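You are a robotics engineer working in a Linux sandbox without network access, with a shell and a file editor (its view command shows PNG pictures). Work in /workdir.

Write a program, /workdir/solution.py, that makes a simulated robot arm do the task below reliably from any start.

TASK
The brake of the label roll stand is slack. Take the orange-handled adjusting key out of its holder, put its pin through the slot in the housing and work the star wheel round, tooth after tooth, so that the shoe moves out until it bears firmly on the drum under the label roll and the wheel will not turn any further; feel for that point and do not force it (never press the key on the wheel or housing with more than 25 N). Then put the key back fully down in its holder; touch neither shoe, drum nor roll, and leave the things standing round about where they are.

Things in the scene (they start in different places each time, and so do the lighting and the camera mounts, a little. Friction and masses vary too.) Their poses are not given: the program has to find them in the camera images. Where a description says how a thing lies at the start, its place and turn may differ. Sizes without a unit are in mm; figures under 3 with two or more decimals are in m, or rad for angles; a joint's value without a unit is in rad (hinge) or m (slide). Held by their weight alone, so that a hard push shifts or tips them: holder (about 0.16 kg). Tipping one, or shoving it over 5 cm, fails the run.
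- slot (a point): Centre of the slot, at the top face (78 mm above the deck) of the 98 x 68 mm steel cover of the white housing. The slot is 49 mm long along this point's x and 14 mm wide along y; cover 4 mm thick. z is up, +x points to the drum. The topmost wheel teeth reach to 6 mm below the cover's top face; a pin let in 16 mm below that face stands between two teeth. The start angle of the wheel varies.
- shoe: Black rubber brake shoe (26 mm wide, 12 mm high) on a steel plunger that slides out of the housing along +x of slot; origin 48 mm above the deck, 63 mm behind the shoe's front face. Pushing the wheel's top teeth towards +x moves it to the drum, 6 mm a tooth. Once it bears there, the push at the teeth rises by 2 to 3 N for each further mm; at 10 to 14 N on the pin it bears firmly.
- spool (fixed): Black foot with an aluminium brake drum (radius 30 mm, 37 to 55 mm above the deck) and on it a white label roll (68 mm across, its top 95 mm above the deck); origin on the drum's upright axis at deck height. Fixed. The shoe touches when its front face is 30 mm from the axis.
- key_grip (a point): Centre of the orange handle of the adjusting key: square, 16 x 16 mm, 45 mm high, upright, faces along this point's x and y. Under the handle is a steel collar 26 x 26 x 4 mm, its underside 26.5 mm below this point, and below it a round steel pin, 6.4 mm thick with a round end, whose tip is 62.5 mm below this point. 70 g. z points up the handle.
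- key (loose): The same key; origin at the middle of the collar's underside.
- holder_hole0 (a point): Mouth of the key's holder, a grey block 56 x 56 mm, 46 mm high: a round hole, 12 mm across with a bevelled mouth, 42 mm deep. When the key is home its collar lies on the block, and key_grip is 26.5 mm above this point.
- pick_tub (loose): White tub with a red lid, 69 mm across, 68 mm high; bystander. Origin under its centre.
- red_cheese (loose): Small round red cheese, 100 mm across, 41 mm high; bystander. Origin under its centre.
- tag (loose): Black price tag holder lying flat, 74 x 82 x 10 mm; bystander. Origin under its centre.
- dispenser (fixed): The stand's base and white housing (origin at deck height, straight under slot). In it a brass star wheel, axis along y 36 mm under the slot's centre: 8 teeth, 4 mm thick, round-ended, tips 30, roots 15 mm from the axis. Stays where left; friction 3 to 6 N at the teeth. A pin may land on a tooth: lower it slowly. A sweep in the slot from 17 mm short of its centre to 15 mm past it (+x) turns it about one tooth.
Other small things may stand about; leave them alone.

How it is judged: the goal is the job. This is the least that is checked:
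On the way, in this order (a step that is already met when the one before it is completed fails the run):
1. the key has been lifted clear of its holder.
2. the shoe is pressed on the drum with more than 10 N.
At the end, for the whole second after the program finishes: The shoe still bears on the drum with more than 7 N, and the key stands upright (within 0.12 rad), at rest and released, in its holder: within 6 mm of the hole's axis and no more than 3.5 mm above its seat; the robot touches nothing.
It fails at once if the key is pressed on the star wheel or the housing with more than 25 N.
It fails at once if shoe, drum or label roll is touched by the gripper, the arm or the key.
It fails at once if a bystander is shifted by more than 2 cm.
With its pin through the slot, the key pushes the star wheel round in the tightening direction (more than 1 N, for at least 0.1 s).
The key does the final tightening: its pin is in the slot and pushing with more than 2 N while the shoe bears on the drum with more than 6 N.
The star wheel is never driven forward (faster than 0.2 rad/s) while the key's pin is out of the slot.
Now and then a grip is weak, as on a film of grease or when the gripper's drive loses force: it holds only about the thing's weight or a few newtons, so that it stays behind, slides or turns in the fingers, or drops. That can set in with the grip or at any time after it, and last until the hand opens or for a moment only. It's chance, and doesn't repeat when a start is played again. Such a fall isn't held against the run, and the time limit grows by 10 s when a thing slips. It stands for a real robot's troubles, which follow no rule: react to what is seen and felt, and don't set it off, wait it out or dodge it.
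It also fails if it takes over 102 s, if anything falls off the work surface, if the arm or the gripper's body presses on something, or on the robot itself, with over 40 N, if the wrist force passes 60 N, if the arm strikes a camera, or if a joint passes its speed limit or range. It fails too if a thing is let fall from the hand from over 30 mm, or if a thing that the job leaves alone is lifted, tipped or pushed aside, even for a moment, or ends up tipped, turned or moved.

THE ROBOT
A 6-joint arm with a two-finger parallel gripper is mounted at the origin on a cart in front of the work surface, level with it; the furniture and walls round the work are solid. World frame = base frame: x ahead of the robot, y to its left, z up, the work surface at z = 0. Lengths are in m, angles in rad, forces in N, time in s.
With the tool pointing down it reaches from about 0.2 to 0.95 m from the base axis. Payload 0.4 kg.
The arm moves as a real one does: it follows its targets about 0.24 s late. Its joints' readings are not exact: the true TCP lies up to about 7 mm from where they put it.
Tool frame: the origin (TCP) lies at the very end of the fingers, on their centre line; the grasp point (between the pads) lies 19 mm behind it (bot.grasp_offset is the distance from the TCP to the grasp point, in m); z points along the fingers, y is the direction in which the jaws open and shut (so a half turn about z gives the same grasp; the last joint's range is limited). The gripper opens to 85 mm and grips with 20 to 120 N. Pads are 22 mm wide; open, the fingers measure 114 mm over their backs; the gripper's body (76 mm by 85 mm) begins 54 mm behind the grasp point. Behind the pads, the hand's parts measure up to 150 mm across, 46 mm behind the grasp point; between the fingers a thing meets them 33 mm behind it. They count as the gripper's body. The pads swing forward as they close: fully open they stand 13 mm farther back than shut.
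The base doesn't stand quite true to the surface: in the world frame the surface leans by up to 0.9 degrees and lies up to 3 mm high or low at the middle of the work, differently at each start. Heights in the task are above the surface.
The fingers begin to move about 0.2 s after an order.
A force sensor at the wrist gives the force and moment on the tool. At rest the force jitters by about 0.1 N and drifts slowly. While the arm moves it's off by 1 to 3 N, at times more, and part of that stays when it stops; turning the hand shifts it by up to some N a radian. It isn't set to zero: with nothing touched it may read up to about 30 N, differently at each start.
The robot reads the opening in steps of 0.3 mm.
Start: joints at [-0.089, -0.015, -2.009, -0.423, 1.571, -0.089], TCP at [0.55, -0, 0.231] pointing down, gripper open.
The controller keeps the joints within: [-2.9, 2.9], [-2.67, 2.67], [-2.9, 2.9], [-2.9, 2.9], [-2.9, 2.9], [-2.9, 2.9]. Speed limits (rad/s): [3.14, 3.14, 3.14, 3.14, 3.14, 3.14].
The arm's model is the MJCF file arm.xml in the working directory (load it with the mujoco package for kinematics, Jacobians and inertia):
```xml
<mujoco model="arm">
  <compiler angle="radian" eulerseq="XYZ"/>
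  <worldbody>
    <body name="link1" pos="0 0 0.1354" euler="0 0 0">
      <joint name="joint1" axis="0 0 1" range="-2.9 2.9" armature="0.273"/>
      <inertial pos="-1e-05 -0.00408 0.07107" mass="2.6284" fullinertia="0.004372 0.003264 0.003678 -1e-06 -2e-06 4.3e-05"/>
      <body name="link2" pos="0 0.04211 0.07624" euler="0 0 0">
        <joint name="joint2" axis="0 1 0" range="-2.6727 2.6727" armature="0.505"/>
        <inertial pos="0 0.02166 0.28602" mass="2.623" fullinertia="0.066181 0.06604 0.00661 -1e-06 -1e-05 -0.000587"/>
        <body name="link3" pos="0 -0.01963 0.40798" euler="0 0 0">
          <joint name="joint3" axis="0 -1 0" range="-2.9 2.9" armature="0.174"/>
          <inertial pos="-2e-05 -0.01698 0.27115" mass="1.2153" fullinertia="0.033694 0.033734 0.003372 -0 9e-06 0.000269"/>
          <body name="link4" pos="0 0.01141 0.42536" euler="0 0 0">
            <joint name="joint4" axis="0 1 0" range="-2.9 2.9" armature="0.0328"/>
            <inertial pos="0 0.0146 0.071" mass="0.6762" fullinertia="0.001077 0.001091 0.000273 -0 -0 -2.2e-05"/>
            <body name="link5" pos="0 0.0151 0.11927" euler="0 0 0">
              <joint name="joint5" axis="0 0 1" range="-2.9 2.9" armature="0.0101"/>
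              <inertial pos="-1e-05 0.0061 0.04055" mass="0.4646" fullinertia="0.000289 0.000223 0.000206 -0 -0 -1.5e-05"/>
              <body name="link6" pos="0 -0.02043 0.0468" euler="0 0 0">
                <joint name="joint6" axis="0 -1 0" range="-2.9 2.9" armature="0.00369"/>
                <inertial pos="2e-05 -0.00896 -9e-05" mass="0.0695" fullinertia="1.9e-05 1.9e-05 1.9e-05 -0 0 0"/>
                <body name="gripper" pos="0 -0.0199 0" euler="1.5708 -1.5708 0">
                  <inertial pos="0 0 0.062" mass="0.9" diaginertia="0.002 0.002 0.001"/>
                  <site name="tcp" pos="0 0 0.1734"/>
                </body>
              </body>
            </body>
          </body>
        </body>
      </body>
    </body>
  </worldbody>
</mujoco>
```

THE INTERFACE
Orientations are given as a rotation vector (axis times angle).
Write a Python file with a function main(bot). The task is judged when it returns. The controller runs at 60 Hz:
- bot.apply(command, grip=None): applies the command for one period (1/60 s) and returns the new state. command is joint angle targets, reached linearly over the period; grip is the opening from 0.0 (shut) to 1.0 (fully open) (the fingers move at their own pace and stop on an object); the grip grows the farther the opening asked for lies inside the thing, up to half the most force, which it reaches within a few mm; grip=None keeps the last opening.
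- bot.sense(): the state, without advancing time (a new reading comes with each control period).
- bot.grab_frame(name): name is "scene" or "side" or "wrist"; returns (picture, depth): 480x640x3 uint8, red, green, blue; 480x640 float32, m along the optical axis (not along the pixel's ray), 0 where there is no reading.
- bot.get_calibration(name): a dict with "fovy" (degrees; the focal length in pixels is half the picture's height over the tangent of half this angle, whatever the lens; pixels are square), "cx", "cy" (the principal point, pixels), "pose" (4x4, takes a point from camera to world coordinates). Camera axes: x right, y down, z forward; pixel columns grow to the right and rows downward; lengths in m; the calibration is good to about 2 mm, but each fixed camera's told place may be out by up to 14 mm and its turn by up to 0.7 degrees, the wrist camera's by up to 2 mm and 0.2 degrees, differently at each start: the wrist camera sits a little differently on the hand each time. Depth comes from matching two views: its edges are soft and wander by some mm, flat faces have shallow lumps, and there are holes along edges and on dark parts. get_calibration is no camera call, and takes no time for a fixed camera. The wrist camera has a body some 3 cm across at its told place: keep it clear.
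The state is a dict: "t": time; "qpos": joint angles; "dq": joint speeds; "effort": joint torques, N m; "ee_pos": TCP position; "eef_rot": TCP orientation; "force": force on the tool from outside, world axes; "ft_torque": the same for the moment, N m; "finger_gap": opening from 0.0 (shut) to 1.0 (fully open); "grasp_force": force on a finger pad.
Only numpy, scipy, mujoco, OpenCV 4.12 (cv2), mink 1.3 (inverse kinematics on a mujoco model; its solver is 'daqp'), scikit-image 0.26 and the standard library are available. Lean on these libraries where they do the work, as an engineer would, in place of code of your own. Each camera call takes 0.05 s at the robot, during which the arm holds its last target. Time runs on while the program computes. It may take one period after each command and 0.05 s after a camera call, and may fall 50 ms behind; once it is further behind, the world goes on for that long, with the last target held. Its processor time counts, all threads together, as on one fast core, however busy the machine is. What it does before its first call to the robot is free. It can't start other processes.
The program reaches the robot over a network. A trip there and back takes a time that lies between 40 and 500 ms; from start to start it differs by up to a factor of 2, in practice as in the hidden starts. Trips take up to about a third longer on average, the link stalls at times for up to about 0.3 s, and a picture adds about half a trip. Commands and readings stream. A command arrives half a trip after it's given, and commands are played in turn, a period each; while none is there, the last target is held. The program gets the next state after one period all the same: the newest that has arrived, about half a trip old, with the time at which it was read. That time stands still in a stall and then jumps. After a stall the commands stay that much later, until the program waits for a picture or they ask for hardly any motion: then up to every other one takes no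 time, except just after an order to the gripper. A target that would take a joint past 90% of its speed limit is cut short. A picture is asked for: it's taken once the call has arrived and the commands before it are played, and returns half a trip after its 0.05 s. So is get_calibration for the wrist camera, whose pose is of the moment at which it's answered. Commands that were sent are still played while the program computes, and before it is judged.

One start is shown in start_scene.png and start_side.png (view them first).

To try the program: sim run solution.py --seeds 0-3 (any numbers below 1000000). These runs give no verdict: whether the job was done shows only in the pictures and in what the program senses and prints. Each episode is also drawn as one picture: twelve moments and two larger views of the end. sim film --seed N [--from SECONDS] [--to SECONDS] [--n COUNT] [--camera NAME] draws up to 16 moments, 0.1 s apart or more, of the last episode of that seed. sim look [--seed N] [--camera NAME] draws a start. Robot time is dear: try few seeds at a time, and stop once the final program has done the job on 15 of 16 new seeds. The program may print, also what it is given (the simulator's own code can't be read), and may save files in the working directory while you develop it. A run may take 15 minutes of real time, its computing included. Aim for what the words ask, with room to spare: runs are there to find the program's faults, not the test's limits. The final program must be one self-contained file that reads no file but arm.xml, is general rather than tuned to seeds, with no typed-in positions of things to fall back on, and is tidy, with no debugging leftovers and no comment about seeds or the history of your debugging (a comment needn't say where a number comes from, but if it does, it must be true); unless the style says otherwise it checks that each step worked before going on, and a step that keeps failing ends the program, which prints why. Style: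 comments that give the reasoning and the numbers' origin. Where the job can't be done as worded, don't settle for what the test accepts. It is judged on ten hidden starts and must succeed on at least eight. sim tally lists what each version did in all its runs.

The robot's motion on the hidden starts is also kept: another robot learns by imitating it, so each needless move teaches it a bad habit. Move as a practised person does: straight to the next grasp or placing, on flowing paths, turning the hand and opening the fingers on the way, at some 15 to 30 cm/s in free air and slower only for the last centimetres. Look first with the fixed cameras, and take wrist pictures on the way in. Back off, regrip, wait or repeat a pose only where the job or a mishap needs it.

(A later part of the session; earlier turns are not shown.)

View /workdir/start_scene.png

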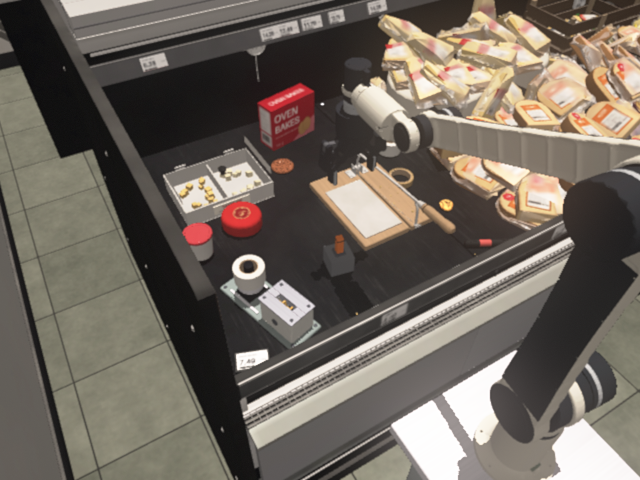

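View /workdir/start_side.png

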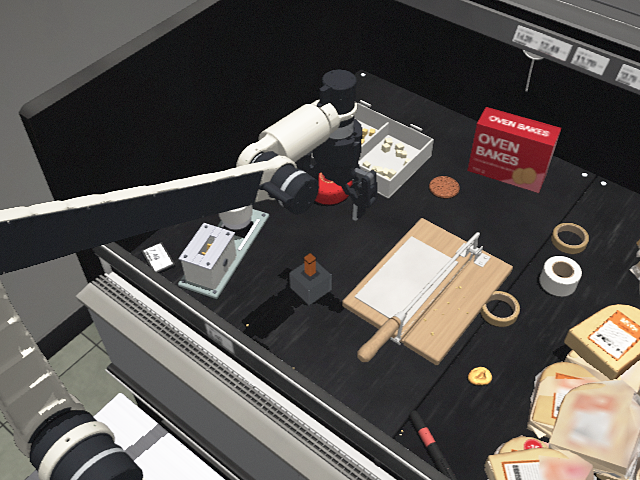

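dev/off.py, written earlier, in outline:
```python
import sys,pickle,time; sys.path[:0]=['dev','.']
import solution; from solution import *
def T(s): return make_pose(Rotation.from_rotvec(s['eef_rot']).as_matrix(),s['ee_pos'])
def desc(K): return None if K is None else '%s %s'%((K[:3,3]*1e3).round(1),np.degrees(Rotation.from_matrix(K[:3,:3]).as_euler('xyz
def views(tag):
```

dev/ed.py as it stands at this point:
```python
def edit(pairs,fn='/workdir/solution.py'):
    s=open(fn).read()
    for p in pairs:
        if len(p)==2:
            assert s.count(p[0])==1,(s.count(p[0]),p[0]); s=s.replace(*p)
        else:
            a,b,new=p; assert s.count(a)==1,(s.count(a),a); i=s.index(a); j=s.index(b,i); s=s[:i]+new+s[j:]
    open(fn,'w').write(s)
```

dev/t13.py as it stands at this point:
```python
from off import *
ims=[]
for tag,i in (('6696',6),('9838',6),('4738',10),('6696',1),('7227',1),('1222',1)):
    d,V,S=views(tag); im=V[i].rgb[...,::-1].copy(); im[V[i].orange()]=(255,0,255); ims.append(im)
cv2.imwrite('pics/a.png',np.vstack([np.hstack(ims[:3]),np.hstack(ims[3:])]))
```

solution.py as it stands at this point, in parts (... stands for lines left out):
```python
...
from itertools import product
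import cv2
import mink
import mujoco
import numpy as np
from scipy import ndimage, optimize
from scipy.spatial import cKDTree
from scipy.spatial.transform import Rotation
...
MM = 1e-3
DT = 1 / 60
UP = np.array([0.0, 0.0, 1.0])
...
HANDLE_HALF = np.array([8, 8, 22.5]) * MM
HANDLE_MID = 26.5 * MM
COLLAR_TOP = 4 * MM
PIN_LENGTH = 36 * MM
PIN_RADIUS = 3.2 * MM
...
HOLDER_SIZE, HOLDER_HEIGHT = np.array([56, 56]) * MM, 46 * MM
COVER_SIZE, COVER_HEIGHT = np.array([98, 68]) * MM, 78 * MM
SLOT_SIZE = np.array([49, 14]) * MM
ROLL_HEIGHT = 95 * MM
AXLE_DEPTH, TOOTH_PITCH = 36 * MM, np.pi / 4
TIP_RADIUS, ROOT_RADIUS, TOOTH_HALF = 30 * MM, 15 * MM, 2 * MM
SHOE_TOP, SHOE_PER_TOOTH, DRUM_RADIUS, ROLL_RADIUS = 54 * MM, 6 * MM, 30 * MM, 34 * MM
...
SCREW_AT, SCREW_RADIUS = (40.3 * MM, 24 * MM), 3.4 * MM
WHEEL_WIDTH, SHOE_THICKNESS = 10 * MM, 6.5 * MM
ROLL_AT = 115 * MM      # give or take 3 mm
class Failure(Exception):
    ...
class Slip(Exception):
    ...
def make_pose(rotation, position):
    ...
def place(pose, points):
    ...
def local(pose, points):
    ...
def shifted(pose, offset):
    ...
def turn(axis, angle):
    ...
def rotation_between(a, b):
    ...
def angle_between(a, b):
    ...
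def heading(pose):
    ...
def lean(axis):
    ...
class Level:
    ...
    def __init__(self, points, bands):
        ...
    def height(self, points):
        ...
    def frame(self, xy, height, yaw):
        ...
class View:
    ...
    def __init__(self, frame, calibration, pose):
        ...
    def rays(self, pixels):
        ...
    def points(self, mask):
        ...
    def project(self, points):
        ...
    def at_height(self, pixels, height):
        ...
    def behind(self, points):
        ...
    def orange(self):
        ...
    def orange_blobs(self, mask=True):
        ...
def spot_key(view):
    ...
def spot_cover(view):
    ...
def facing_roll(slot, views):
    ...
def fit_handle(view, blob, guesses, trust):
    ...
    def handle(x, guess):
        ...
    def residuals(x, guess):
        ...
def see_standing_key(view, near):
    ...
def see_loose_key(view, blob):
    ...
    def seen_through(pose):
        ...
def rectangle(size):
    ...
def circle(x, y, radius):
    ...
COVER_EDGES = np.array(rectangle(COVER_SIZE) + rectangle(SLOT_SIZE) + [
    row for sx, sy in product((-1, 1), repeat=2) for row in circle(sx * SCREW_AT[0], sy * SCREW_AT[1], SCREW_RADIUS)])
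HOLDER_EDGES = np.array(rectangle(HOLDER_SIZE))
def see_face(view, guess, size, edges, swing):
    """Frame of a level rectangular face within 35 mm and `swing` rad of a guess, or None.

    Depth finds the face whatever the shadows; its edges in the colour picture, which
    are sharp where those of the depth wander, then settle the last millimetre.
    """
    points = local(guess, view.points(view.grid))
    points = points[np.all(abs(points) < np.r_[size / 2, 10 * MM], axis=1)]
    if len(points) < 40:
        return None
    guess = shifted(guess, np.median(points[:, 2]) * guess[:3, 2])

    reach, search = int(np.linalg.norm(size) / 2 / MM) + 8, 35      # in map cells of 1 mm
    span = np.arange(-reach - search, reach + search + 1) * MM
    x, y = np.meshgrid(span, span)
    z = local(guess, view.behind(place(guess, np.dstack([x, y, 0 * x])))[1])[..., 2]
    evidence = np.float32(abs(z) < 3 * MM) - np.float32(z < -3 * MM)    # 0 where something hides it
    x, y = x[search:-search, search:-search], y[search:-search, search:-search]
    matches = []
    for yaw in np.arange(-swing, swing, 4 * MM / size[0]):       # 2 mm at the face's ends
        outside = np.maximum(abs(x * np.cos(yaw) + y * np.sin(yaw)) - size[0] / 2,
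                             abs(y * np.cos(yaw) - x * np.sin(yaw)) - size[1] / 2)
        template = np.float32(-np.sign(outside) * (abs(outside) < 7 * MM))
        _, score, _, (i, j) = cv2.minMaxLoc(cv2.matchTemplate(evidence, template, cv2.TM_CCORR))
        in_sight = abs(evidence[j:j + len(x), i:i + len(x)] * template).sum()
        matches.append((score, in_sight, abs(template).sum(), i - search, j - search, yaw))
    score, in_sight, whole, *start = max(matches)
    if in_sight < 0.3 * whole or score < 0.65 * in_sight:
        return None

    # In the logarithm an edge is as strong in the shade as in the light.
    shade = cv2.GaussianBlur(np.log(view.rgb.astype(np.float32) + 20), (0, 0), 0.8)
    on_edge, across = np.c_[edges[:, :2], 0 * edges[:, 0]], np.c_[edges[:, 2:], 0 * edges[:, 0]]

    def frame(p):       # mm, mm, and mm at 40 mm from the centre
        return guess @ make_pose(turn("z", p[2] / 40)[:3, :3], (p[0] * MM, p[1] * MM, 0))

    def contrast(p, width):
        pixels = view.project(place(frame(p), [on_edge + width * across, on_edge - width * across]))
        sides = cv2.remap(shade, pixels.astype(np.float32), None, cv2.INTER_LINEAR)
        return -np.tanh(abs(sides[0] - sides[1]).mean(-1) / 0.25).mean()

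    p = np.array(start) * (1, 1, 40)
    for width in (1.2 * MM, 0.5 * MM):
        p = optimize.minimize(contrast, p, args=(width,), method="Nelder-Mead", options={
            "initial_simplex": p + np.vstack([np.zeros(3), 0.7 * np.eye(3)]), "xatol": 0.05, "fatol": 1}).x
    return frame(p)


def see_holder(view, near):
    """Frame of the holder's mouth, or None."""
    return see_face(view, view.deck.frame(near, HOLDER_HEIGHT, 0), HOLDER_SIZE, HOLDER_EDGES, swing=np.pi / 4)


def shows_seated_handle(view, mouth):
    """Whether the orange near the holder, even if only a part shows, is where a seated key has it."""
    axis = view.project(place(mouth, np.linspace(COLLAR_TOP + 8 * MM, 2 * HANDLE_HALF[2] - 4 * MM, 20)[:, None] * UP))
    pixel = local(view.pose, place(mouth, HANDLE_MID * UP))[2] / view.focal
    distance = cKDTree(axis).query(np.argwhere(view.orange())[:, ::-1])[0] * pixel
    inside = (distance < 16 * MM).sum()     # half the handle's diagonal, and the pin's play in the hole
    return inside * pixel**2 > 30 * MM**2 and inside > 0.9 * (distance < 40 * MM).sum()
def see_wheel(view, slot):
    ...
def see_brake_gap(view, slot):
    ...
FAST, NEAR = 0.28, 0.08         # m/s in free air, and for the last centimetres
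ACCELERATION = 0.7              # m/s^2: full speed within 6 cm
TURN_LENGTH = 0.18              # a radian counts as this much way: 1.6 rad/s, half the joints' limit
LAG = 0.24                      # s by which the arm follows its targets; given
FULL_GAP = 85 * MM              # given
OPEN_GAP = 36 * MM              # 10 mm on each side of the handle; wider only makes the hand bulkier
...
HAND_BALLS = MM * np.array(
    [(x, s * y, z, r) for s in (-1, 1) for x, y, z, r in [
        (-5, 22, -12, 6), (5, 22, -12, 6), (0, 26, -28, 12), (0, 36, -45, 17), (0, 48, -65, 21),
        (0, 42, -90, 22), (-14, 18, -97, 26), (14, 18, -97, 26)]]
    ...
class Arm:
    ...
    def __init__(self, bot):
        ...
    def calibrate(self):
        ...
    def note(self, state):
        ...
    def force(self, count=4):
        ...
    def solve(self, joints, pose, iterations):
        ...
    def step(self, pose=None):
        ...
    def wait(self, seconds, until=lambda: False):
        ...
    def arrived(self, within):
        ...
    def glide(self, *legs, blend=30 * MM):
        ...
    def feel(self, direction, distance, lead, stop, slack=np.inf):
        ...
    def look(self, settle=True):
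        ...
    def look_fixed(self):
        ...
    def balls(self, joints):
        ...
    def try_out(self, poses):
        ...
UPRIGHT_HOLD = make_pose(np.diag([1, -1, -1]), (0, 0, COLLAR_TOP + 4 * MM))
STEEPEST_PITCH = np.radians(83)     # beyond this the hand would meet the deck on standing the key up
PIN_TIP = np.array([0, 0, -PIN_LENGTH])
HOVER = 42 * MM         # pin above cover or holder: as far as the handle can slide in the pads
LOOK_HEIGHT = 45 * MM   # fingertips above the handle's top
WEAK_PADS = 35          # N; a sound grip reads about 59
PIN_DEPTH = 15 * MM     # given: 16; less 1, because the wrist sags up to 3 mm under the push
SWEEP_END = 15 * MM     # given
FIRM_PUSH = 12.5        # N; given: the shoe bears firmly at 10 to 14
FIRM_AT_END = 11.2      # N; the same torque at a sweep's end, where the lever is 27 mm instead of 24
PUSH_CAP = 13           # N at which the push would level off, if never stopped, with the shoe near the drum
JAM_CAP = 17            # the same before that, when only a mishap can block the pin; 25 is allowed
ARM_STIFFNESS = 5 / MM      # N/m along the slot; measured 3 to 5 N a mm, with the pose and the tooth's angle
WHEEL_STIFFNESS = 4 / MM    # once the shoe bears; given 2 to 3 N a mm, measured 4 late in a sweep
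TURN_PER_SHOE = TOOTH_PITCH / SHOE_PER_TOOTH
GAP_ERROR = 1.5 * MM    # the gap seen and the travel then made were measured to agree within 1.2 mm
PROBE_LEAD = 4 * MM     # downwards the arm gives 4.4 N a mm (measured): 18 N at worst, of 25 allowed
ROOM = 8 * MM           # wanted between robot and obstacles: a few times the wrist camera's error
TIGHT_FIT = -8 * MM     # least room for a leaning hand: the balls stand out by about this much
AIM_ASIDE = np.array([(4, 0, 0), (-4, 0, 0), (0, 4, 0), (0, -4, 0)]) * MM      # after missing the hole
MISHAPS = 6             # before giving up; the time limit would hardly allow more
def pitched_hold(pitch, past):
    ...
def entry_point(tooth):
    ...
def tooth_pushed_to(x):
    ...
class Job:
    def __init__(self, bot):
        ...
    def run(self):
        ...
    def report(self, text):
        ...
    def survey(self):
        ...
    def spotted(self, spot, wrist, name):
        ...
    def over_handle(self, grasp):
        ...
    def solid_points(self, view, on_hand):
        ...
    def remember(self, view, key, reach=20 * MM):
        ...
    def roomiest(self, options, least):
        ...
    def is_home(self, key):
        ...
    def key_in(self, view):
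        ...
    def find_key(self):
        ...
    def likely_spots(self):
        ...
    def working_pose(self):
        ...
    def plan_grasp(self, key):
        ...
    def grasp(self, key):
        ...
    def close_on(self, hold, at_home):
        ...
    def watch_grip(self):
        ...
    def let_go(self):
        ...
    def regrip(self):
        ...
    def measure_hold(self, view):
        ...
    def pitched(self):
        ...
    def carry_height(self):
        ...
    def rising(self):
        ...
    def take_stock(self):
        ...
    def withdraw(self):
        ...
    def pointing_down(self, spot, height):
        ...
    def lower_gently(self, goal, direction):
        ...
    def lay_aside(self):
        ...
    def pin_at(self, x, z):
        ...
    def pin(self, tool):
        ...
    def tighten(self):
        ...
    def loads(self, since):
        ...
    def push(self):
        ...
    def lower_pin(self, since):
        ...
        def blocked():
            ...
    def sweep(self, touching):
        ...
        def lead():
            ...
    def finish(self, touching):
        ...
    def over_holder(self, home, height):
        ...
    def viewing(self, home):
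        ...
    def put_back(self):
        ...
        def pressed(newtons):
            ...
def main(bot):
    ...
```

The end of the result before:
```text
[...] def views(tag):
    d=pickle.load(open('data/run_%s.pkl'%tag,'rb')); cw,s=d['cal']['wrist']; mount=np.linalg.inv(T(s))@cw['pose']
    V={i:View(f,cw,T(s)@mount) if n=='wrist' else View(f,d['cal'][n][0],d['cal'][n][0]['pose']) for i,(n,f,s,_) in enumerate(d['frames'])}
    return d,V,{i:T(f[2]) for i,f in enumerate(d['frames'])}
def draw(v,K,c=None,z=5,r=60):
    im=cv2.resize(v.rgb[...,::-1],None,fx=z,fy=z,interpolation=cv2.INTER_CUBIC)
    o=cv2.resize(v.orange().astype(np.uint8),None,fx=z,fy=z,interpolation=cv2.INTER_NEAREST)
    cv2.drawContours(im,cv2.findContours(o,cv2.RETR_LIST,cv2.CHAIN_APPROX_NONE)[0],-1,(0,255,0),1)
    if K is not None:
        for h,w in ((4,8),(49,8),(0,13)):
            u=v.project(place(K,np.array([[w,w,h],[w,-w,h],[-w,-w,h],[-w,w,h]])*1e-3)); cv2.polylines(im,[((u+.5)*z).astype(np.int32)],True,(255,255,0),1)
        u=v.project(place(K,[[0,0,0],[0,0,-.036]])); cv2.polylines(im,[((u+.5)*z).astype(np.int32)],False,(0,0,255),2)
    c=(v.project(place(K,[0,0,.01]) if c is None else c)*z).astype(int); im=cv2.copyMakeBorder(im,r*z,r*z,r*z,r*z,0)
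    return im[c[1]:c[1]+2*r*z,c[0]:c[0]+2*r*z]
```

```bash
cd /workdir && cat > dev/t20.py <<'EOF'
from off import *
rows=[]
for tag in ('7848','9784'):
    d,V,Ts=views(tag); m=d['extra']['mouth']; print(tag,'final',desc(m)); ims=[]
    for i,v in V.items():
        if d['frames'][i][0]!='wrist': continue
        if np.linalg.norm((Ts[i]-m)[:2,3])>0.08 and i>2: continue
        b=see_holder(v,m[:3,3]); k=see_standing_key(v,m[:3,3])
        print(i,round(d['frames'][i][2]['t'],1),'tool',desc(Ts[i]),'| block',desc(b),'| key',desc(k))
        z=2; im=cv2.resize(v.rgb[...,::-1],None,fx=z,fy=z)
        if b is not None:
            u=v.project(place(b,np.array([[1,1,0],[1,-1,0],[-1,-1,0],[-1,1,0]])*.028)); cv2.polylines(im,[((u+.5)*z).astype(np.int32)],True,(255,255,0),1)
        c=(v.project(m[:3,3])*z).astype(int); r=170; im=cv2.copyMakeBorder(im,r,r,r,r,0)[c[1]:c[1]+2*r,c[0]:c[0]+2*r].copy()
        cv2.putText(im,'%s %d'%(tag,i),(5,20),0,.6,(0,255,255),2); ims.append(im)
    while len(ims)%4: ims.append(ims[0]*0)
    rows+=[np.hstack(ims[i:i+4]) for i in range(0,len(ims),4)]
cv2.imwrite('pics/a.png',np.vstack(rows))
EOF
PYTHONPATH=dev python dev/t20.py
```

View /workdir/pics/a.png

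```text
Traceback (most recent call last):
  File "/workdir/dev/t20.py", line 1, in <module>
    from off import *
  File "/workdir/dev/off.py", line 2, in <module>
    import solution; from solution import *
    ^^^^^^^^^^^^^^^
  File "/workdir/solution.py", line 19, in <module>
    import cv2
ModuleNotFoundError: No module named 'cv2'
```

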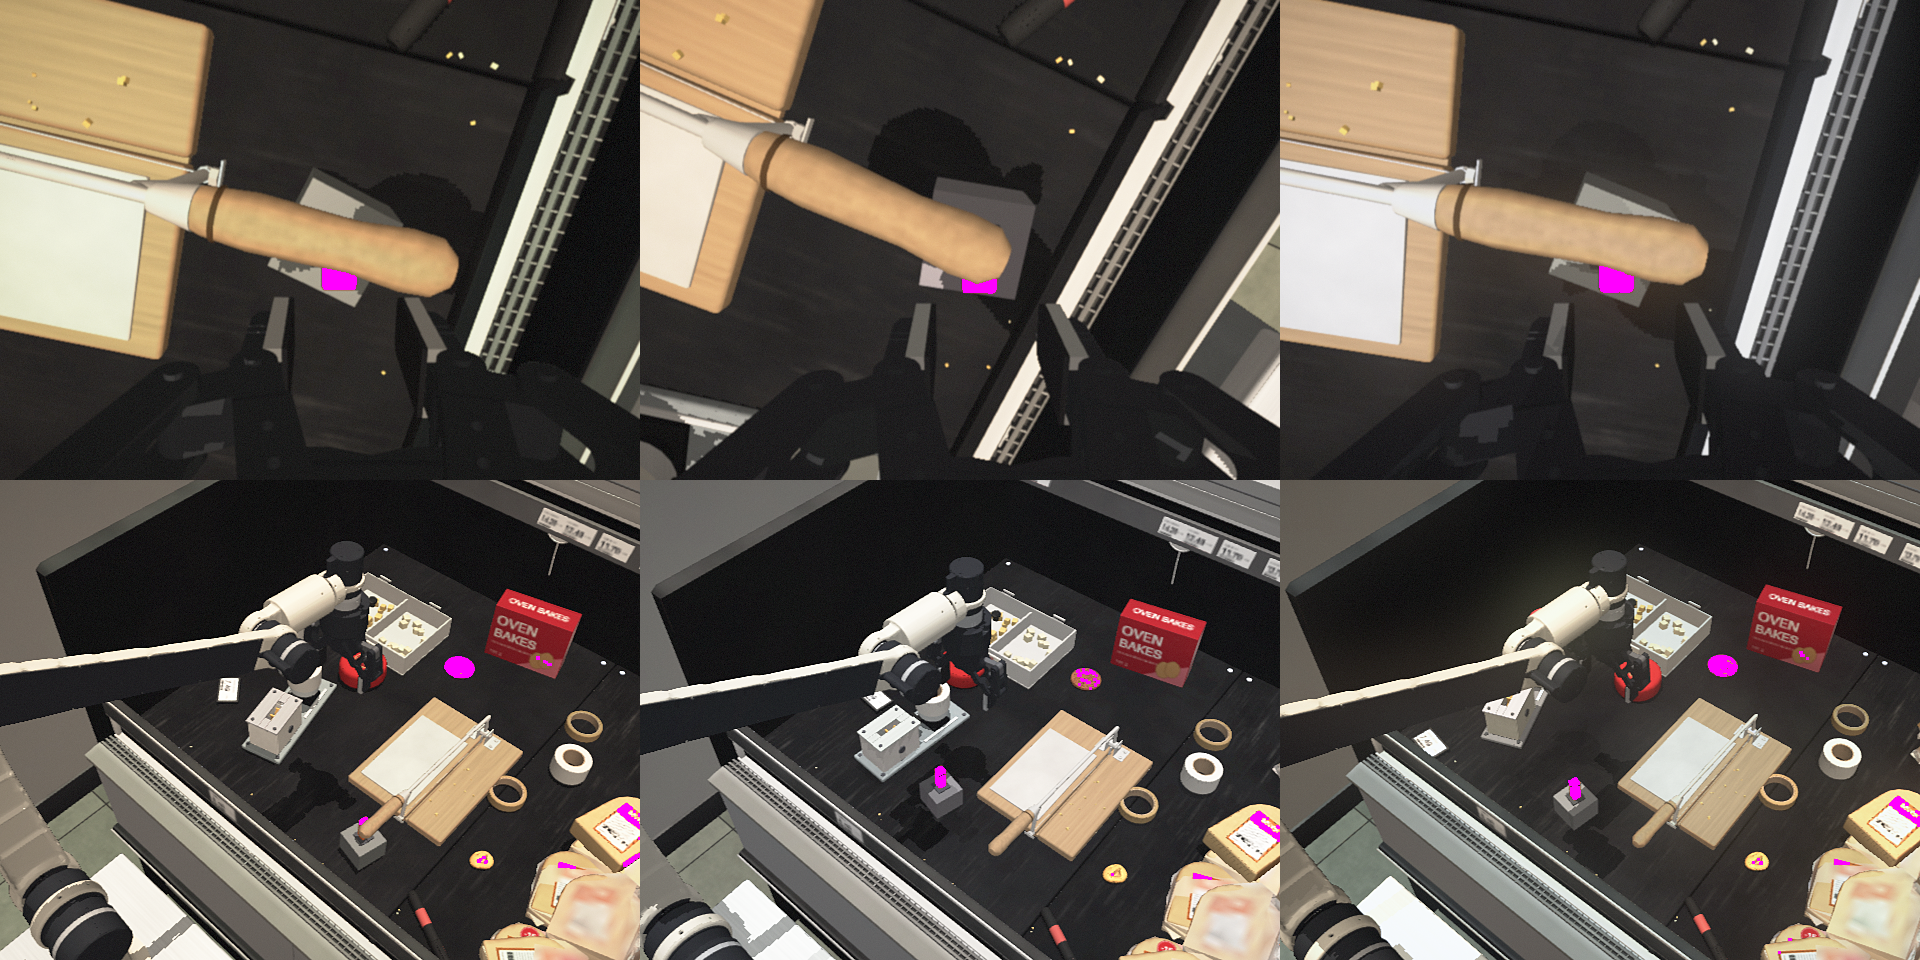

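```bash
cd /workdir && python dev/t20.py
```

View /workdir/pics/a.png

```text
7848 final [ 420.5 -145.    46.9] [ 0.4 -0.3  2.6]
2 1.6 tool [547.9   1.7 228.7] [-179.8    0.4    0.1] | block None | key None
3 3.9 tool [ 422.8 -138.4  144.8] [-179.5   -0.2   -0.8] | block [ 422.  -139.8   47. ] [ 0.4 -0.2 -1.3] | key [ 421.6 -140.    46.9] [ 0.3  0.1 -9.8]
5 34.8 tool [ 423.  -142.8  146.5] [-179.7   -0.   -81. ] | block [ 421.5 -145.8   46. ] [ 0.5 -0.2  2.2] | key [ 421.5 -140.5  137.4] [ 0.4 -0.3  9.1]
6 38.3 tool [ 422.8 -148.7  165.7] [-179.8    0.1  -81. ] | block [ 422.1 -143.4   48.4] [ 0.4 -0.3  4.4] | key [ 421.4 -146.6  156.7] [ 0.4 -0.3  9. ]
7 39.7 tool [ 422.9 -148.9  145.6] [-179.7   -0.   -81. ] | block [ 421.4 -140.4   46.8] [ 0.4 -0.3  2.8] | key [ 421.4 -146.7  136.5] [ 0.3 -0.3  9.2]
8 43.3 tool [ 423.3 -146.5  165.5] [-179.8    0.2  -81. ] | block [ 421.2 -140.9   48.6] [ 0.4 -0.3  5.4] | key [ 421.9 -144.3  156.3] [ 0.4 -0.3  8.5]
9 44.7 tool [ 422.6 -143.2  146.3] [-179.7    0.2  -81. ] | block [ 420.4 -145.    46.7] [ 0.4 -0.3  2.7] | key [ 421.1 -141.   137.4] [ 0.4 -0.3  9.4]
10 50.2 tool [ 419.5 -140.9  136.1] [-179.8    0.4  -81. ] | block [ 420.1 -138.6   48.6] [ 0.4 -0.3 -1.4] | key None
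9784 final [ 446.3 -144.8   42.8] [ 0.5 -1.  11.1]
2 1.3 tool [549.2   1.6 230.7] [-179.8    0.2    0.1] | block [ 443.9 -141.    42.8] [ 0.6 -1.1 11.2] | key None
3 3.9 tool [ 444.8 -139.   141.6] [-178.7    0.8  -78.6] | block [ 444.2 -140.7   43. ] [ 0.7 -1.2 11.5] | key [ 443.5 -135.4   43. ] [ 7.6 -2.1 15.3]
6 15.3 tool [ 445.1 -152.1  142.3] [179.2   7.1  97.9] | block [ 445.4 -141.3   41.5] [ 0.6 -0.9 11.6] | key [ 443.3 -141.3  134.1] [ 0.7 -0.9  4.9]
7 20.3 tool [ 444.8 -143.6  131.9] [178.5  -1.4  98. ] | block [ 446.4 -142.2   45.4] [ 0.9 -1.1 11.1] | key [ 445.6 -142.    45.1] [ 0.8 -1.   7.8]
9 47.1 tool [ 443.8 -143.3  145. ] [-179.     0.2  -81.9] | block [ 446.6 -145.6   42.4] [ 0.5 -0.9 10.6] | key [ 444.5 -142.4  134.8] [ 0.7 -0.9  8.1]
10 50.5 tool [ 444.8 -148.6  164.3] [-179.1   -0.1  -82.1] | block [ 446.9 -146.1   44.3] [ 0.4 -0.9 11.4] | key [ 445.5 -147.7  154. ] [ 0.5 -0.9  7.5]
11 52.6 tool [ 445.9 -149.1  144.1] [-179.2   -1.3   -7.2] | block [ 445.8 -144.9   42. ] [ 0.6 -1.  11.2] | key [ 445.3 -148.3  133.8] [ 0.9 -0.7 -7.3]
12 57.8 tool [ 449.9 -145.2  134. ] [-178.9   -0.7   -7.1] | block [ 449. -145.   45.] [ 0.5 -1.1 11.3] | key [ 451.  -145.    44.6] [ 0.8 -0.3 -9.3]
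```

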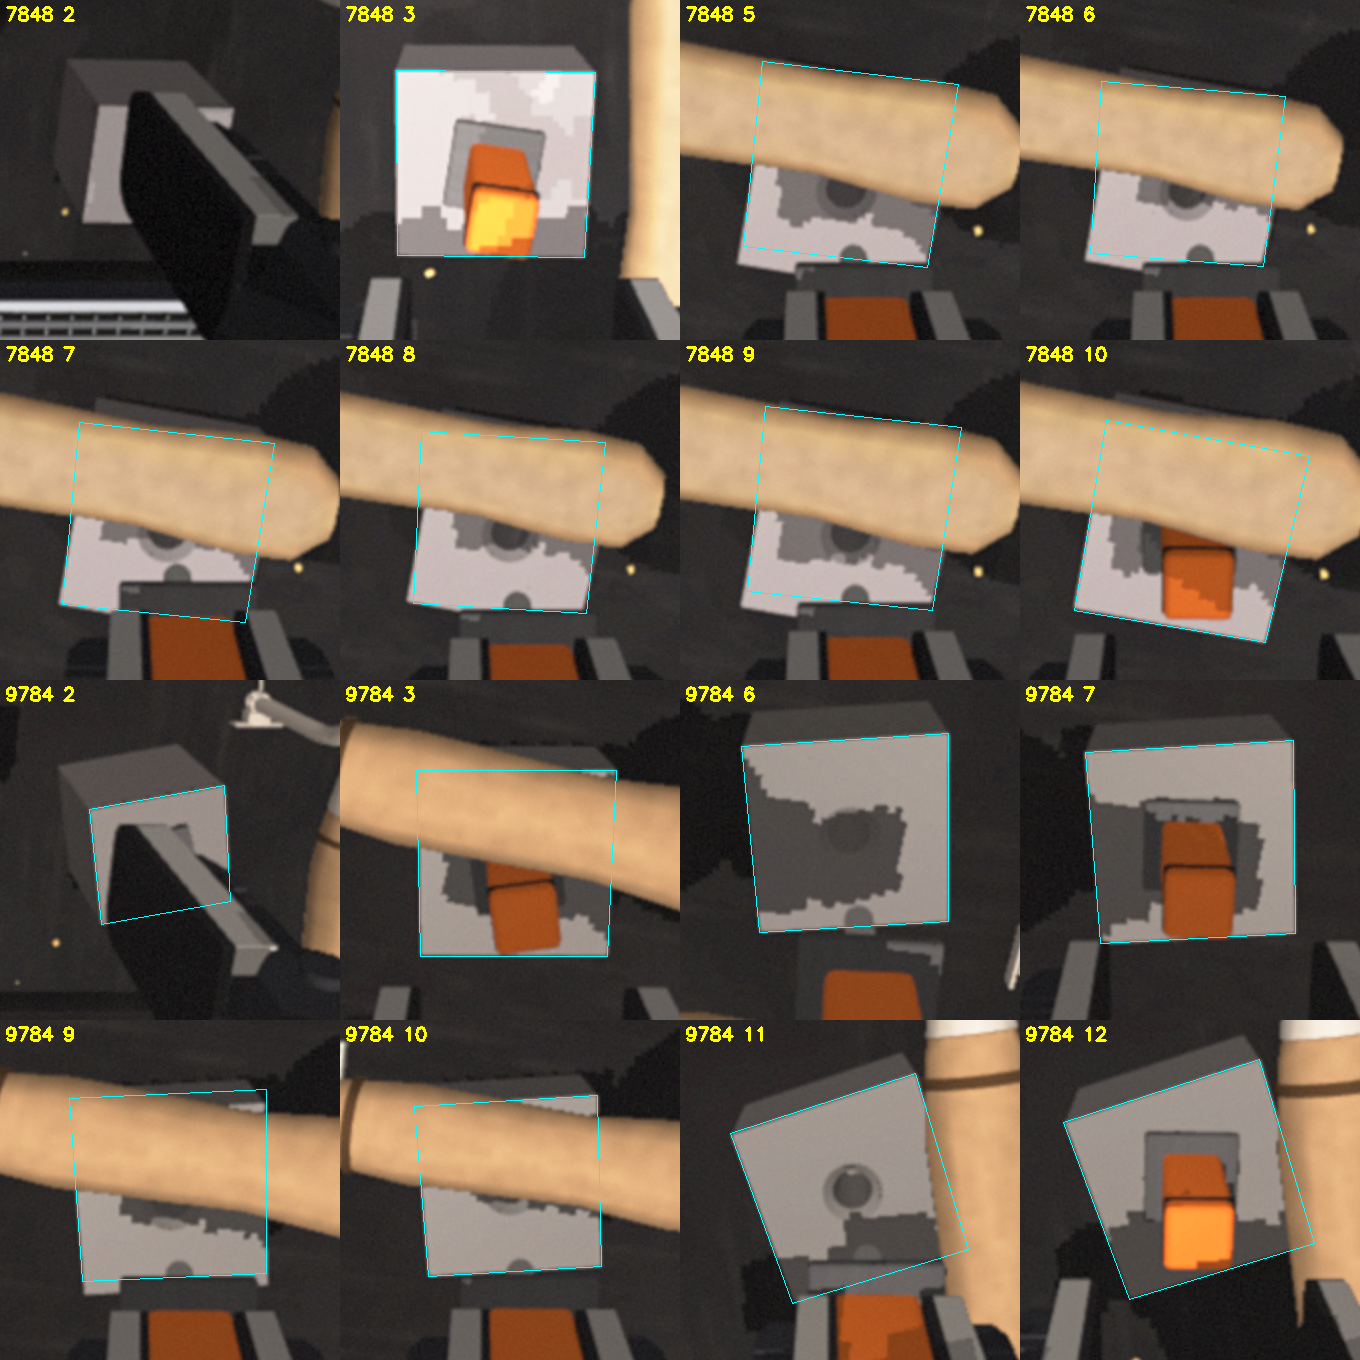

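```bash
cd /workdir && cat > dev/t21.py <<'EOF'
from off import *
ims=[]
for tag,ii in (('7848',(5,6,9,7)),('9784',(9,10,11,3))):
    d,V,Ts=views(tag); m=d['extra']['mouth']
    for i in ii:
        v=V[i]; g=v.deck.frame(m[:3,3],HOLDER_HEIGHT,0)
        sp=np.arange(-50,50,.3)*MM; x,y=np.meshgrid(sp,sp)
        z=local(g,v.behind(place(g,np.dstack([x,y,0*x])))[1])[...,2]
        px=v.project(place(g,np.dstack([x,y,0*x]))).astype(np.float32)
        im=cv2.remap(v.rgb[...,::-1],px,None,1)
        c=np.zeros_like(im); c[abs(z)<3*MM]=(0,160,0); c[z<-3*MM]=(160,0,0); c[z>3*MM]=(0,160,160); c[z>8*MM]=(0,0,160)
        ims.append(cv2.addWeighted(im,.8,c,.5,0))
cv2.imwrite('pics/a.png',np.vstack([np.hstack(ims[:4]),np.hstack(ims[4:])]))
EOF
python dev/t21.py
```

View /workdir/pics/a.png

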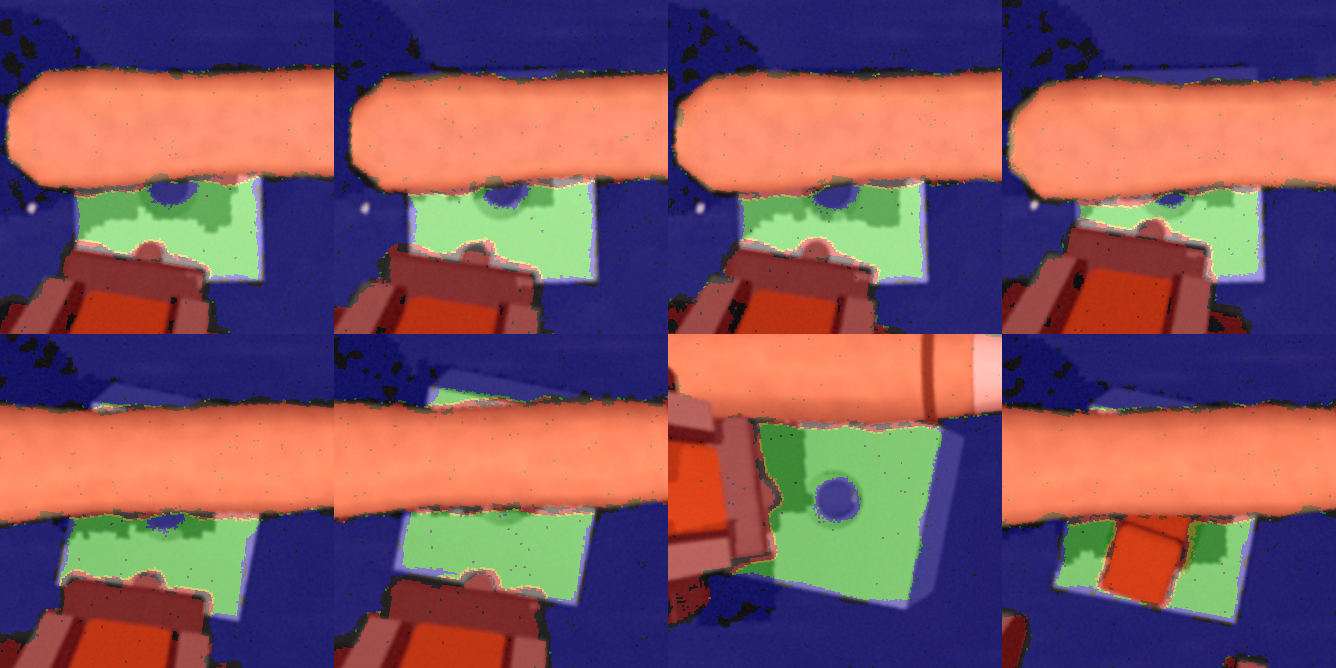

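```bash
cd /workdir && cp solution.py dev/v_ec6b.py && cat > dev/e3.py <<'EOF'
import sys; sys.path.insert(0,'/workdir/dev')
from ed import edit
edit([
("""    on_edge, across = np.c_[edges[:, :2], 0 * edges[:, 0]], np.c_[edges[:, 2:], 0 * edges[:, 0]]

    def frame(p):       # mm, mm, and mm at 40 mm from the centre
        return guess @ make_pose(turn("z", p[2] / 40)[:3, :3], (p[0] * MM, p[1] * MM, 0))
""","""    on_edge, across = np.c_[edges[:, :2], 0 * edges[:, 0]], np.c_[edges[:, 2:], 0 * edges[:, 0]]

    def frame(p):       # mm, mm, and mm at 40 mm from the centre
        return guess @ make_pose(turn("z", p[2] / 40)[:3, :3], (p[0] * MM, p[1] * MM, 0))
"""),
("""    p = np.array(start) * (1, 1, 40)
    for width in (1.2 * MM, 0.5 * MM):
""","""    # Leave out the edges within 3 mm of something that hides them: its outline would draw the fit.
    p = np.array(start) * (1, 1, 40)
    cells = (local(guess, place(frame(p), on_edge))[:, 1::-1] - span[0]) / MM
    clear = ndimage.map_coordinates(ndimage.distance_transform_edt(~(z > 8 * MM)), cells.T, order=0) > 3
    on_edge, across = on_edge[clear], across[clear]
    for width in (2.5 * MM, 1.2 * MM, 0.5 * MM):       # depth shrinks a face by 2 mm all round
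"""),
])
EOF
python dev/e3.py; cat > dev/t22.py <<'EOF'
from off import *
import v_ec6b as O, glob
rng=np.random.default_rng(0); leans=[]; dh=[]; dc=[]; tt=[0,0]
for f in sorted(glob.glob('data/run_*.pkl')):
    tag=f[9:-4]
    try: d,V,Ts=views(tag)
    except Exception as e: print(tag,e); continue
    m,s=d['extra'].get('mouth'),d['extra'].get('slot')
    if m is None or s is None: continue
    for i,v in V.items():
        if d['frames'][i][0]!='wrist': continue
        if np.linalg.norm((Ts[i]-m)[:2,3])<0.08 or i==2:
            t=time.process_time(); a=O.see_holder(v,m[:3,3]); tt[0]+=time.process_time()-t; t=time.process_time(); b=see_holder(v,m[:3,3]); tt[1]+=time.process_time()-t
            k=see_standing_key(v,m[:3,3])
            if k is not None and k[2,3]<.06: leans.append((round(np.degrees(lean(v.deck.frame(m[:3,3],0,0)[:3,:3].T@k[:3,2])),1),tag,i))
            if a is not None:
                e=np.linalg.norm((a-b)[:2,3])*1e3; dh.append(e)
                if e>.6: print('holder',tag,i,desc(a),'->',desc(b),'key',desc(k) if k is not None and k[2,3]<.06 else '')
        if np.linalg.norm((Ts[i]-s)[:2,3])<0.05 or i==2:
            g=v.deck.frame(s[:3,3]+rng.normal(0,.004,3),COVER_HEIGHT,heading(s)+rng.normal(0,.04))
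            a=O.see_face(v,g,COVER_SIZE,COVER_EDGES,.2); b=see_face(v,g,COVER_SIZE,COVER_EDGES,.2)
            if a is not None:
                e=np.linalg.norm((a-b)[:2,3])*1e3; dc.append(e)
                if e>.4 or angle_between(a,b)>.01: print('cover',tag,i,desc(a),'->',desc(b),'final',desc(s))
print(len(dh),np.median(dh),len(dc),np.median(dc),tt); print(sorted(leans)[-10:],len(leans))
EOF
python dev/t22.py; python dev/t20.py >/dev/null
```

View /workdir/pics/a.png

```text
holder 7848 5 [ 421.5 -145.8   46. ] [ 0.5 -0.2  2.2] -> [ 420.3 -143.8   46. ] [ 0.5 -0.2 -2. ] key 
holder 7848 6 [ 422.1 -143.4   48.4] [ 0.4 -0.3  4.4] -> [ 422.8 -141.    48.4] [ 0.4 -0.3  6.5] key 
holder 7848 8 [ 421.2 -140.9   48.6] [ 0.4 -0.3  5.4] -> [ 420.9 -139.5   48.6] [ 0.4 -0.3  2.3] key 
holder 7848 9 [ 420.4 -145.    46.7] [ 0.4 -0.3  2.7] -> [ 419.7 -145.9   46.7] [ 0.4 -0.3  0.2] key 
holder 9767 5 [ 412.8 -118.6   48.1] [0.4 0.1 2.4] -> [ 413.  -122.3   48.1] [0.4 0.1 1.8] key 
holder 9784 9 [ 446.6 -145.6   42.4] [ 0.5 -0.9 10.6] -> [ 443.1 -143.4   42.4] [ 0.6 -0.8  1.9] key 
99 0.0808973997818513 63 0.03964598183111753 [20.253075888000012, 20.610011672000024]
[(np.float64(0.7), '6960', 3), (np.float64(0.7), '8706', 2), (np.float64(0.7), '8706', 14), (np.float64(0.7), '9436', 3), (np.float64(0.7), 'jam', 3), (np.float64(0.8), '8706', 3), (np.float64(0.9), '4811', 5), (np.float64(0.9), '4811', 8), (np.float64(1.0), '5291', 6), (np.float64(7.1), '9784', 3)] 52
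```

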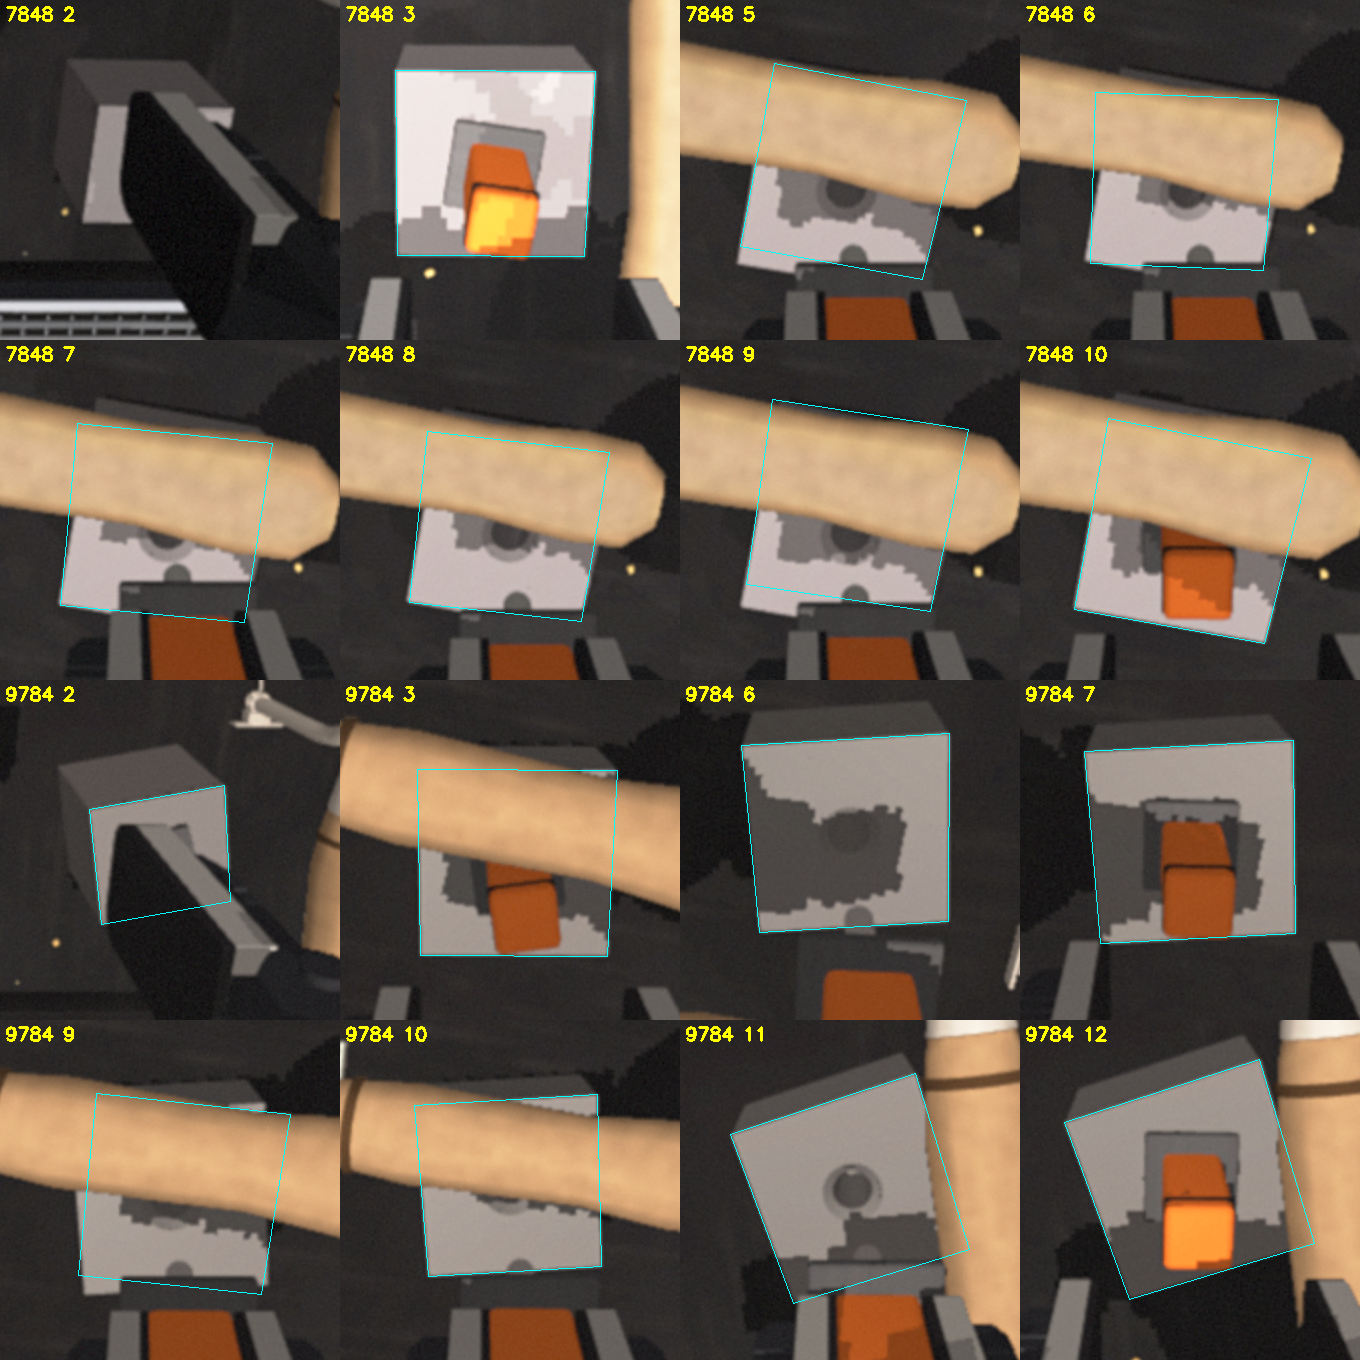

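```bash
cd /workdir && cat > dev/e4.py <<'EOF'
import sys; sys.path.insert(0,'/workdir/dev')
from ed import edit
edit([
("    # In the logarithm an edge is as strong","def see_holder","""    # In the logarithm an edge is as strong in the shade as in the light.
    shade = cv2.GaussianBlur(np.log(view.rgb.astype(np.float32) + 20), (0, 0), 0.8)
    # The outline of whatever hides a part of the face must not pass for one of its edges.
    clear = np.float32(~ndimage.binary_dilation(ndimage.binary_opening(z > 8 * MM), iterations=2))
    on_edge, across = edges.view(complex).T

    def contrast(p, width):     # p: rows of mm, mm, and mm at 40 mm from the centre
        px, py, arc = np.atleast_2d(p).T[..., None]
        sides = []
        for spots in (on_edge + width * across, on_edge - width * across):
            spots = spots * np.exp(1j * arc / 40) + (px + 1j * py) * MM
            spots = np.dstack([spots.real, spots.imag, 0 * spots.real])
            sides.append(cv2.remap(shade, np.float32(view.project(place(guess, spots))), None, cv2.INTER_LINEAR))
        counts = cv2.remap(clear, np.float32((spots[..., :2] - span[0]) / MM), None, cv2.INTER_LINEAR)
        return -(counts * np.tanh(abs(sides[0] - sides[1]).mean(-1) / 0.25)).mean(-1)

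    # With two of its sides hidden, depth alone can put the face 5 mm out.
    trials = np.array(start) * (1, 1, 40) + list(product(np.arange(-6, 6.1, 1.5), repeat=3))
    p = trials[np.argmin(contrast(trials, 1.2 * MM))]
    for width in (1.2 * MM, 0.5 * MM):
        p = optimize.minimize(contrast, p, args=(width,), method="Nelder-Mead", options={
            "initial_simplex": p + np.vstack([np.zeros(3), 0.7 * np.eye(3)]), "xatol": 0.05, "fatol": 1}).x
    return guess @ make_pose(turn("z", p[2] / 40)[:3, :3], (p[0] * MM, p[1] * MM, 0))


"""),
])
EOF
python dev/e4.py; python dev/t22.py; python dev/t20.py >/dev/null
```

View /workdir/pics/a.png

```text
holder 4377 5 [490.3  53.8  42.4] [ 0.3 -1.3 11. ] -> [491.4  48.8  42.3] [ 0.3 -1.3 10.8] key 
holder 4377 7 [491.6  54.7  41.7] [ 0.2 -1.1 12.1] -> [498.5  56.   41.8] [ 0.2 -1.1 11.6] key 
holder 4377 9 [492.8  54.6  50.4] [ 0.2 -1.2 10.9] -> [500.   56.   50.6] [ 0.2 -1.2 10.7] key 
holder 7848 5 [ 421.5 -145.8   46. ] [ 0.5 -0.2  2.2] -> [ 421.9 -146.3   46. ] [ 0.5 -0.3  3.1] key 
holder 7848 6 [ 422.1 -143.4   48.4] [ 0.4 -0.3  4.4] -> [ 420.8 -146.    48.4] [ 0.4 -0.3 -0.4] key 
holder 7848 7 [ 421.4 -140.4   46.8] [ 0.4 -0.3  2.8] -> [ 420.2 -146.1   46.7] [ 0.4 -0.2 -1.7] key 
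holder 7848 8 [ 421.2 -140.9   48.6] [ 0.4 -0.3  5.4] -> [ 420.1 -146.1   48.5] [ 0.4 -0.3  0.7] key 
holder 7848 9 [ 420.4 -145.    46.7] [ 0.4 -0.3  2.7] -> [ 419.9 -145.8   46.7] [ 0.4 -0.3  1. ] key 
holder 7848 10 [ 420.1 -138.6   48.6] [ 0.4 -0.3 -1.4] -> [ 419.8 -138.    48.6] [ 0.4 -0.3 -2.3] key 
holder 9784 9 [ 446.6 -145.6   42.4] [ 0.5 -0.9 10.6] -> [ 447.6 -148.1   42.4] [ 0.5 -0.9 12. ] key 
holder 9838 5 [ 394.4 -153.7   49.4] [-0.1 -1.  13.7] -> [ 396.2 -160.7   49.5] [-0.1 -1.  13.6] key 
99 0.08547249347670392 63 0.039121035754166734 [18.546383408999954, 21.448545343000013]
[(np.float64(0.7), '6960', 3), (np.float64(0.7), '8706', 2), (np.float64(0.7), '8706', 14), (np.float64(0.7), '9436', 3), (np.float64(0.7), 'jam', 3), (np.float64(0.8), '8706', 3), (np.float64(0.9), '4811', 5), (np.float64(0.9), '4811', 8), (np.float64(1.0), '5291', 6), (np.float64(7.1), '9784', 3)] 52
```

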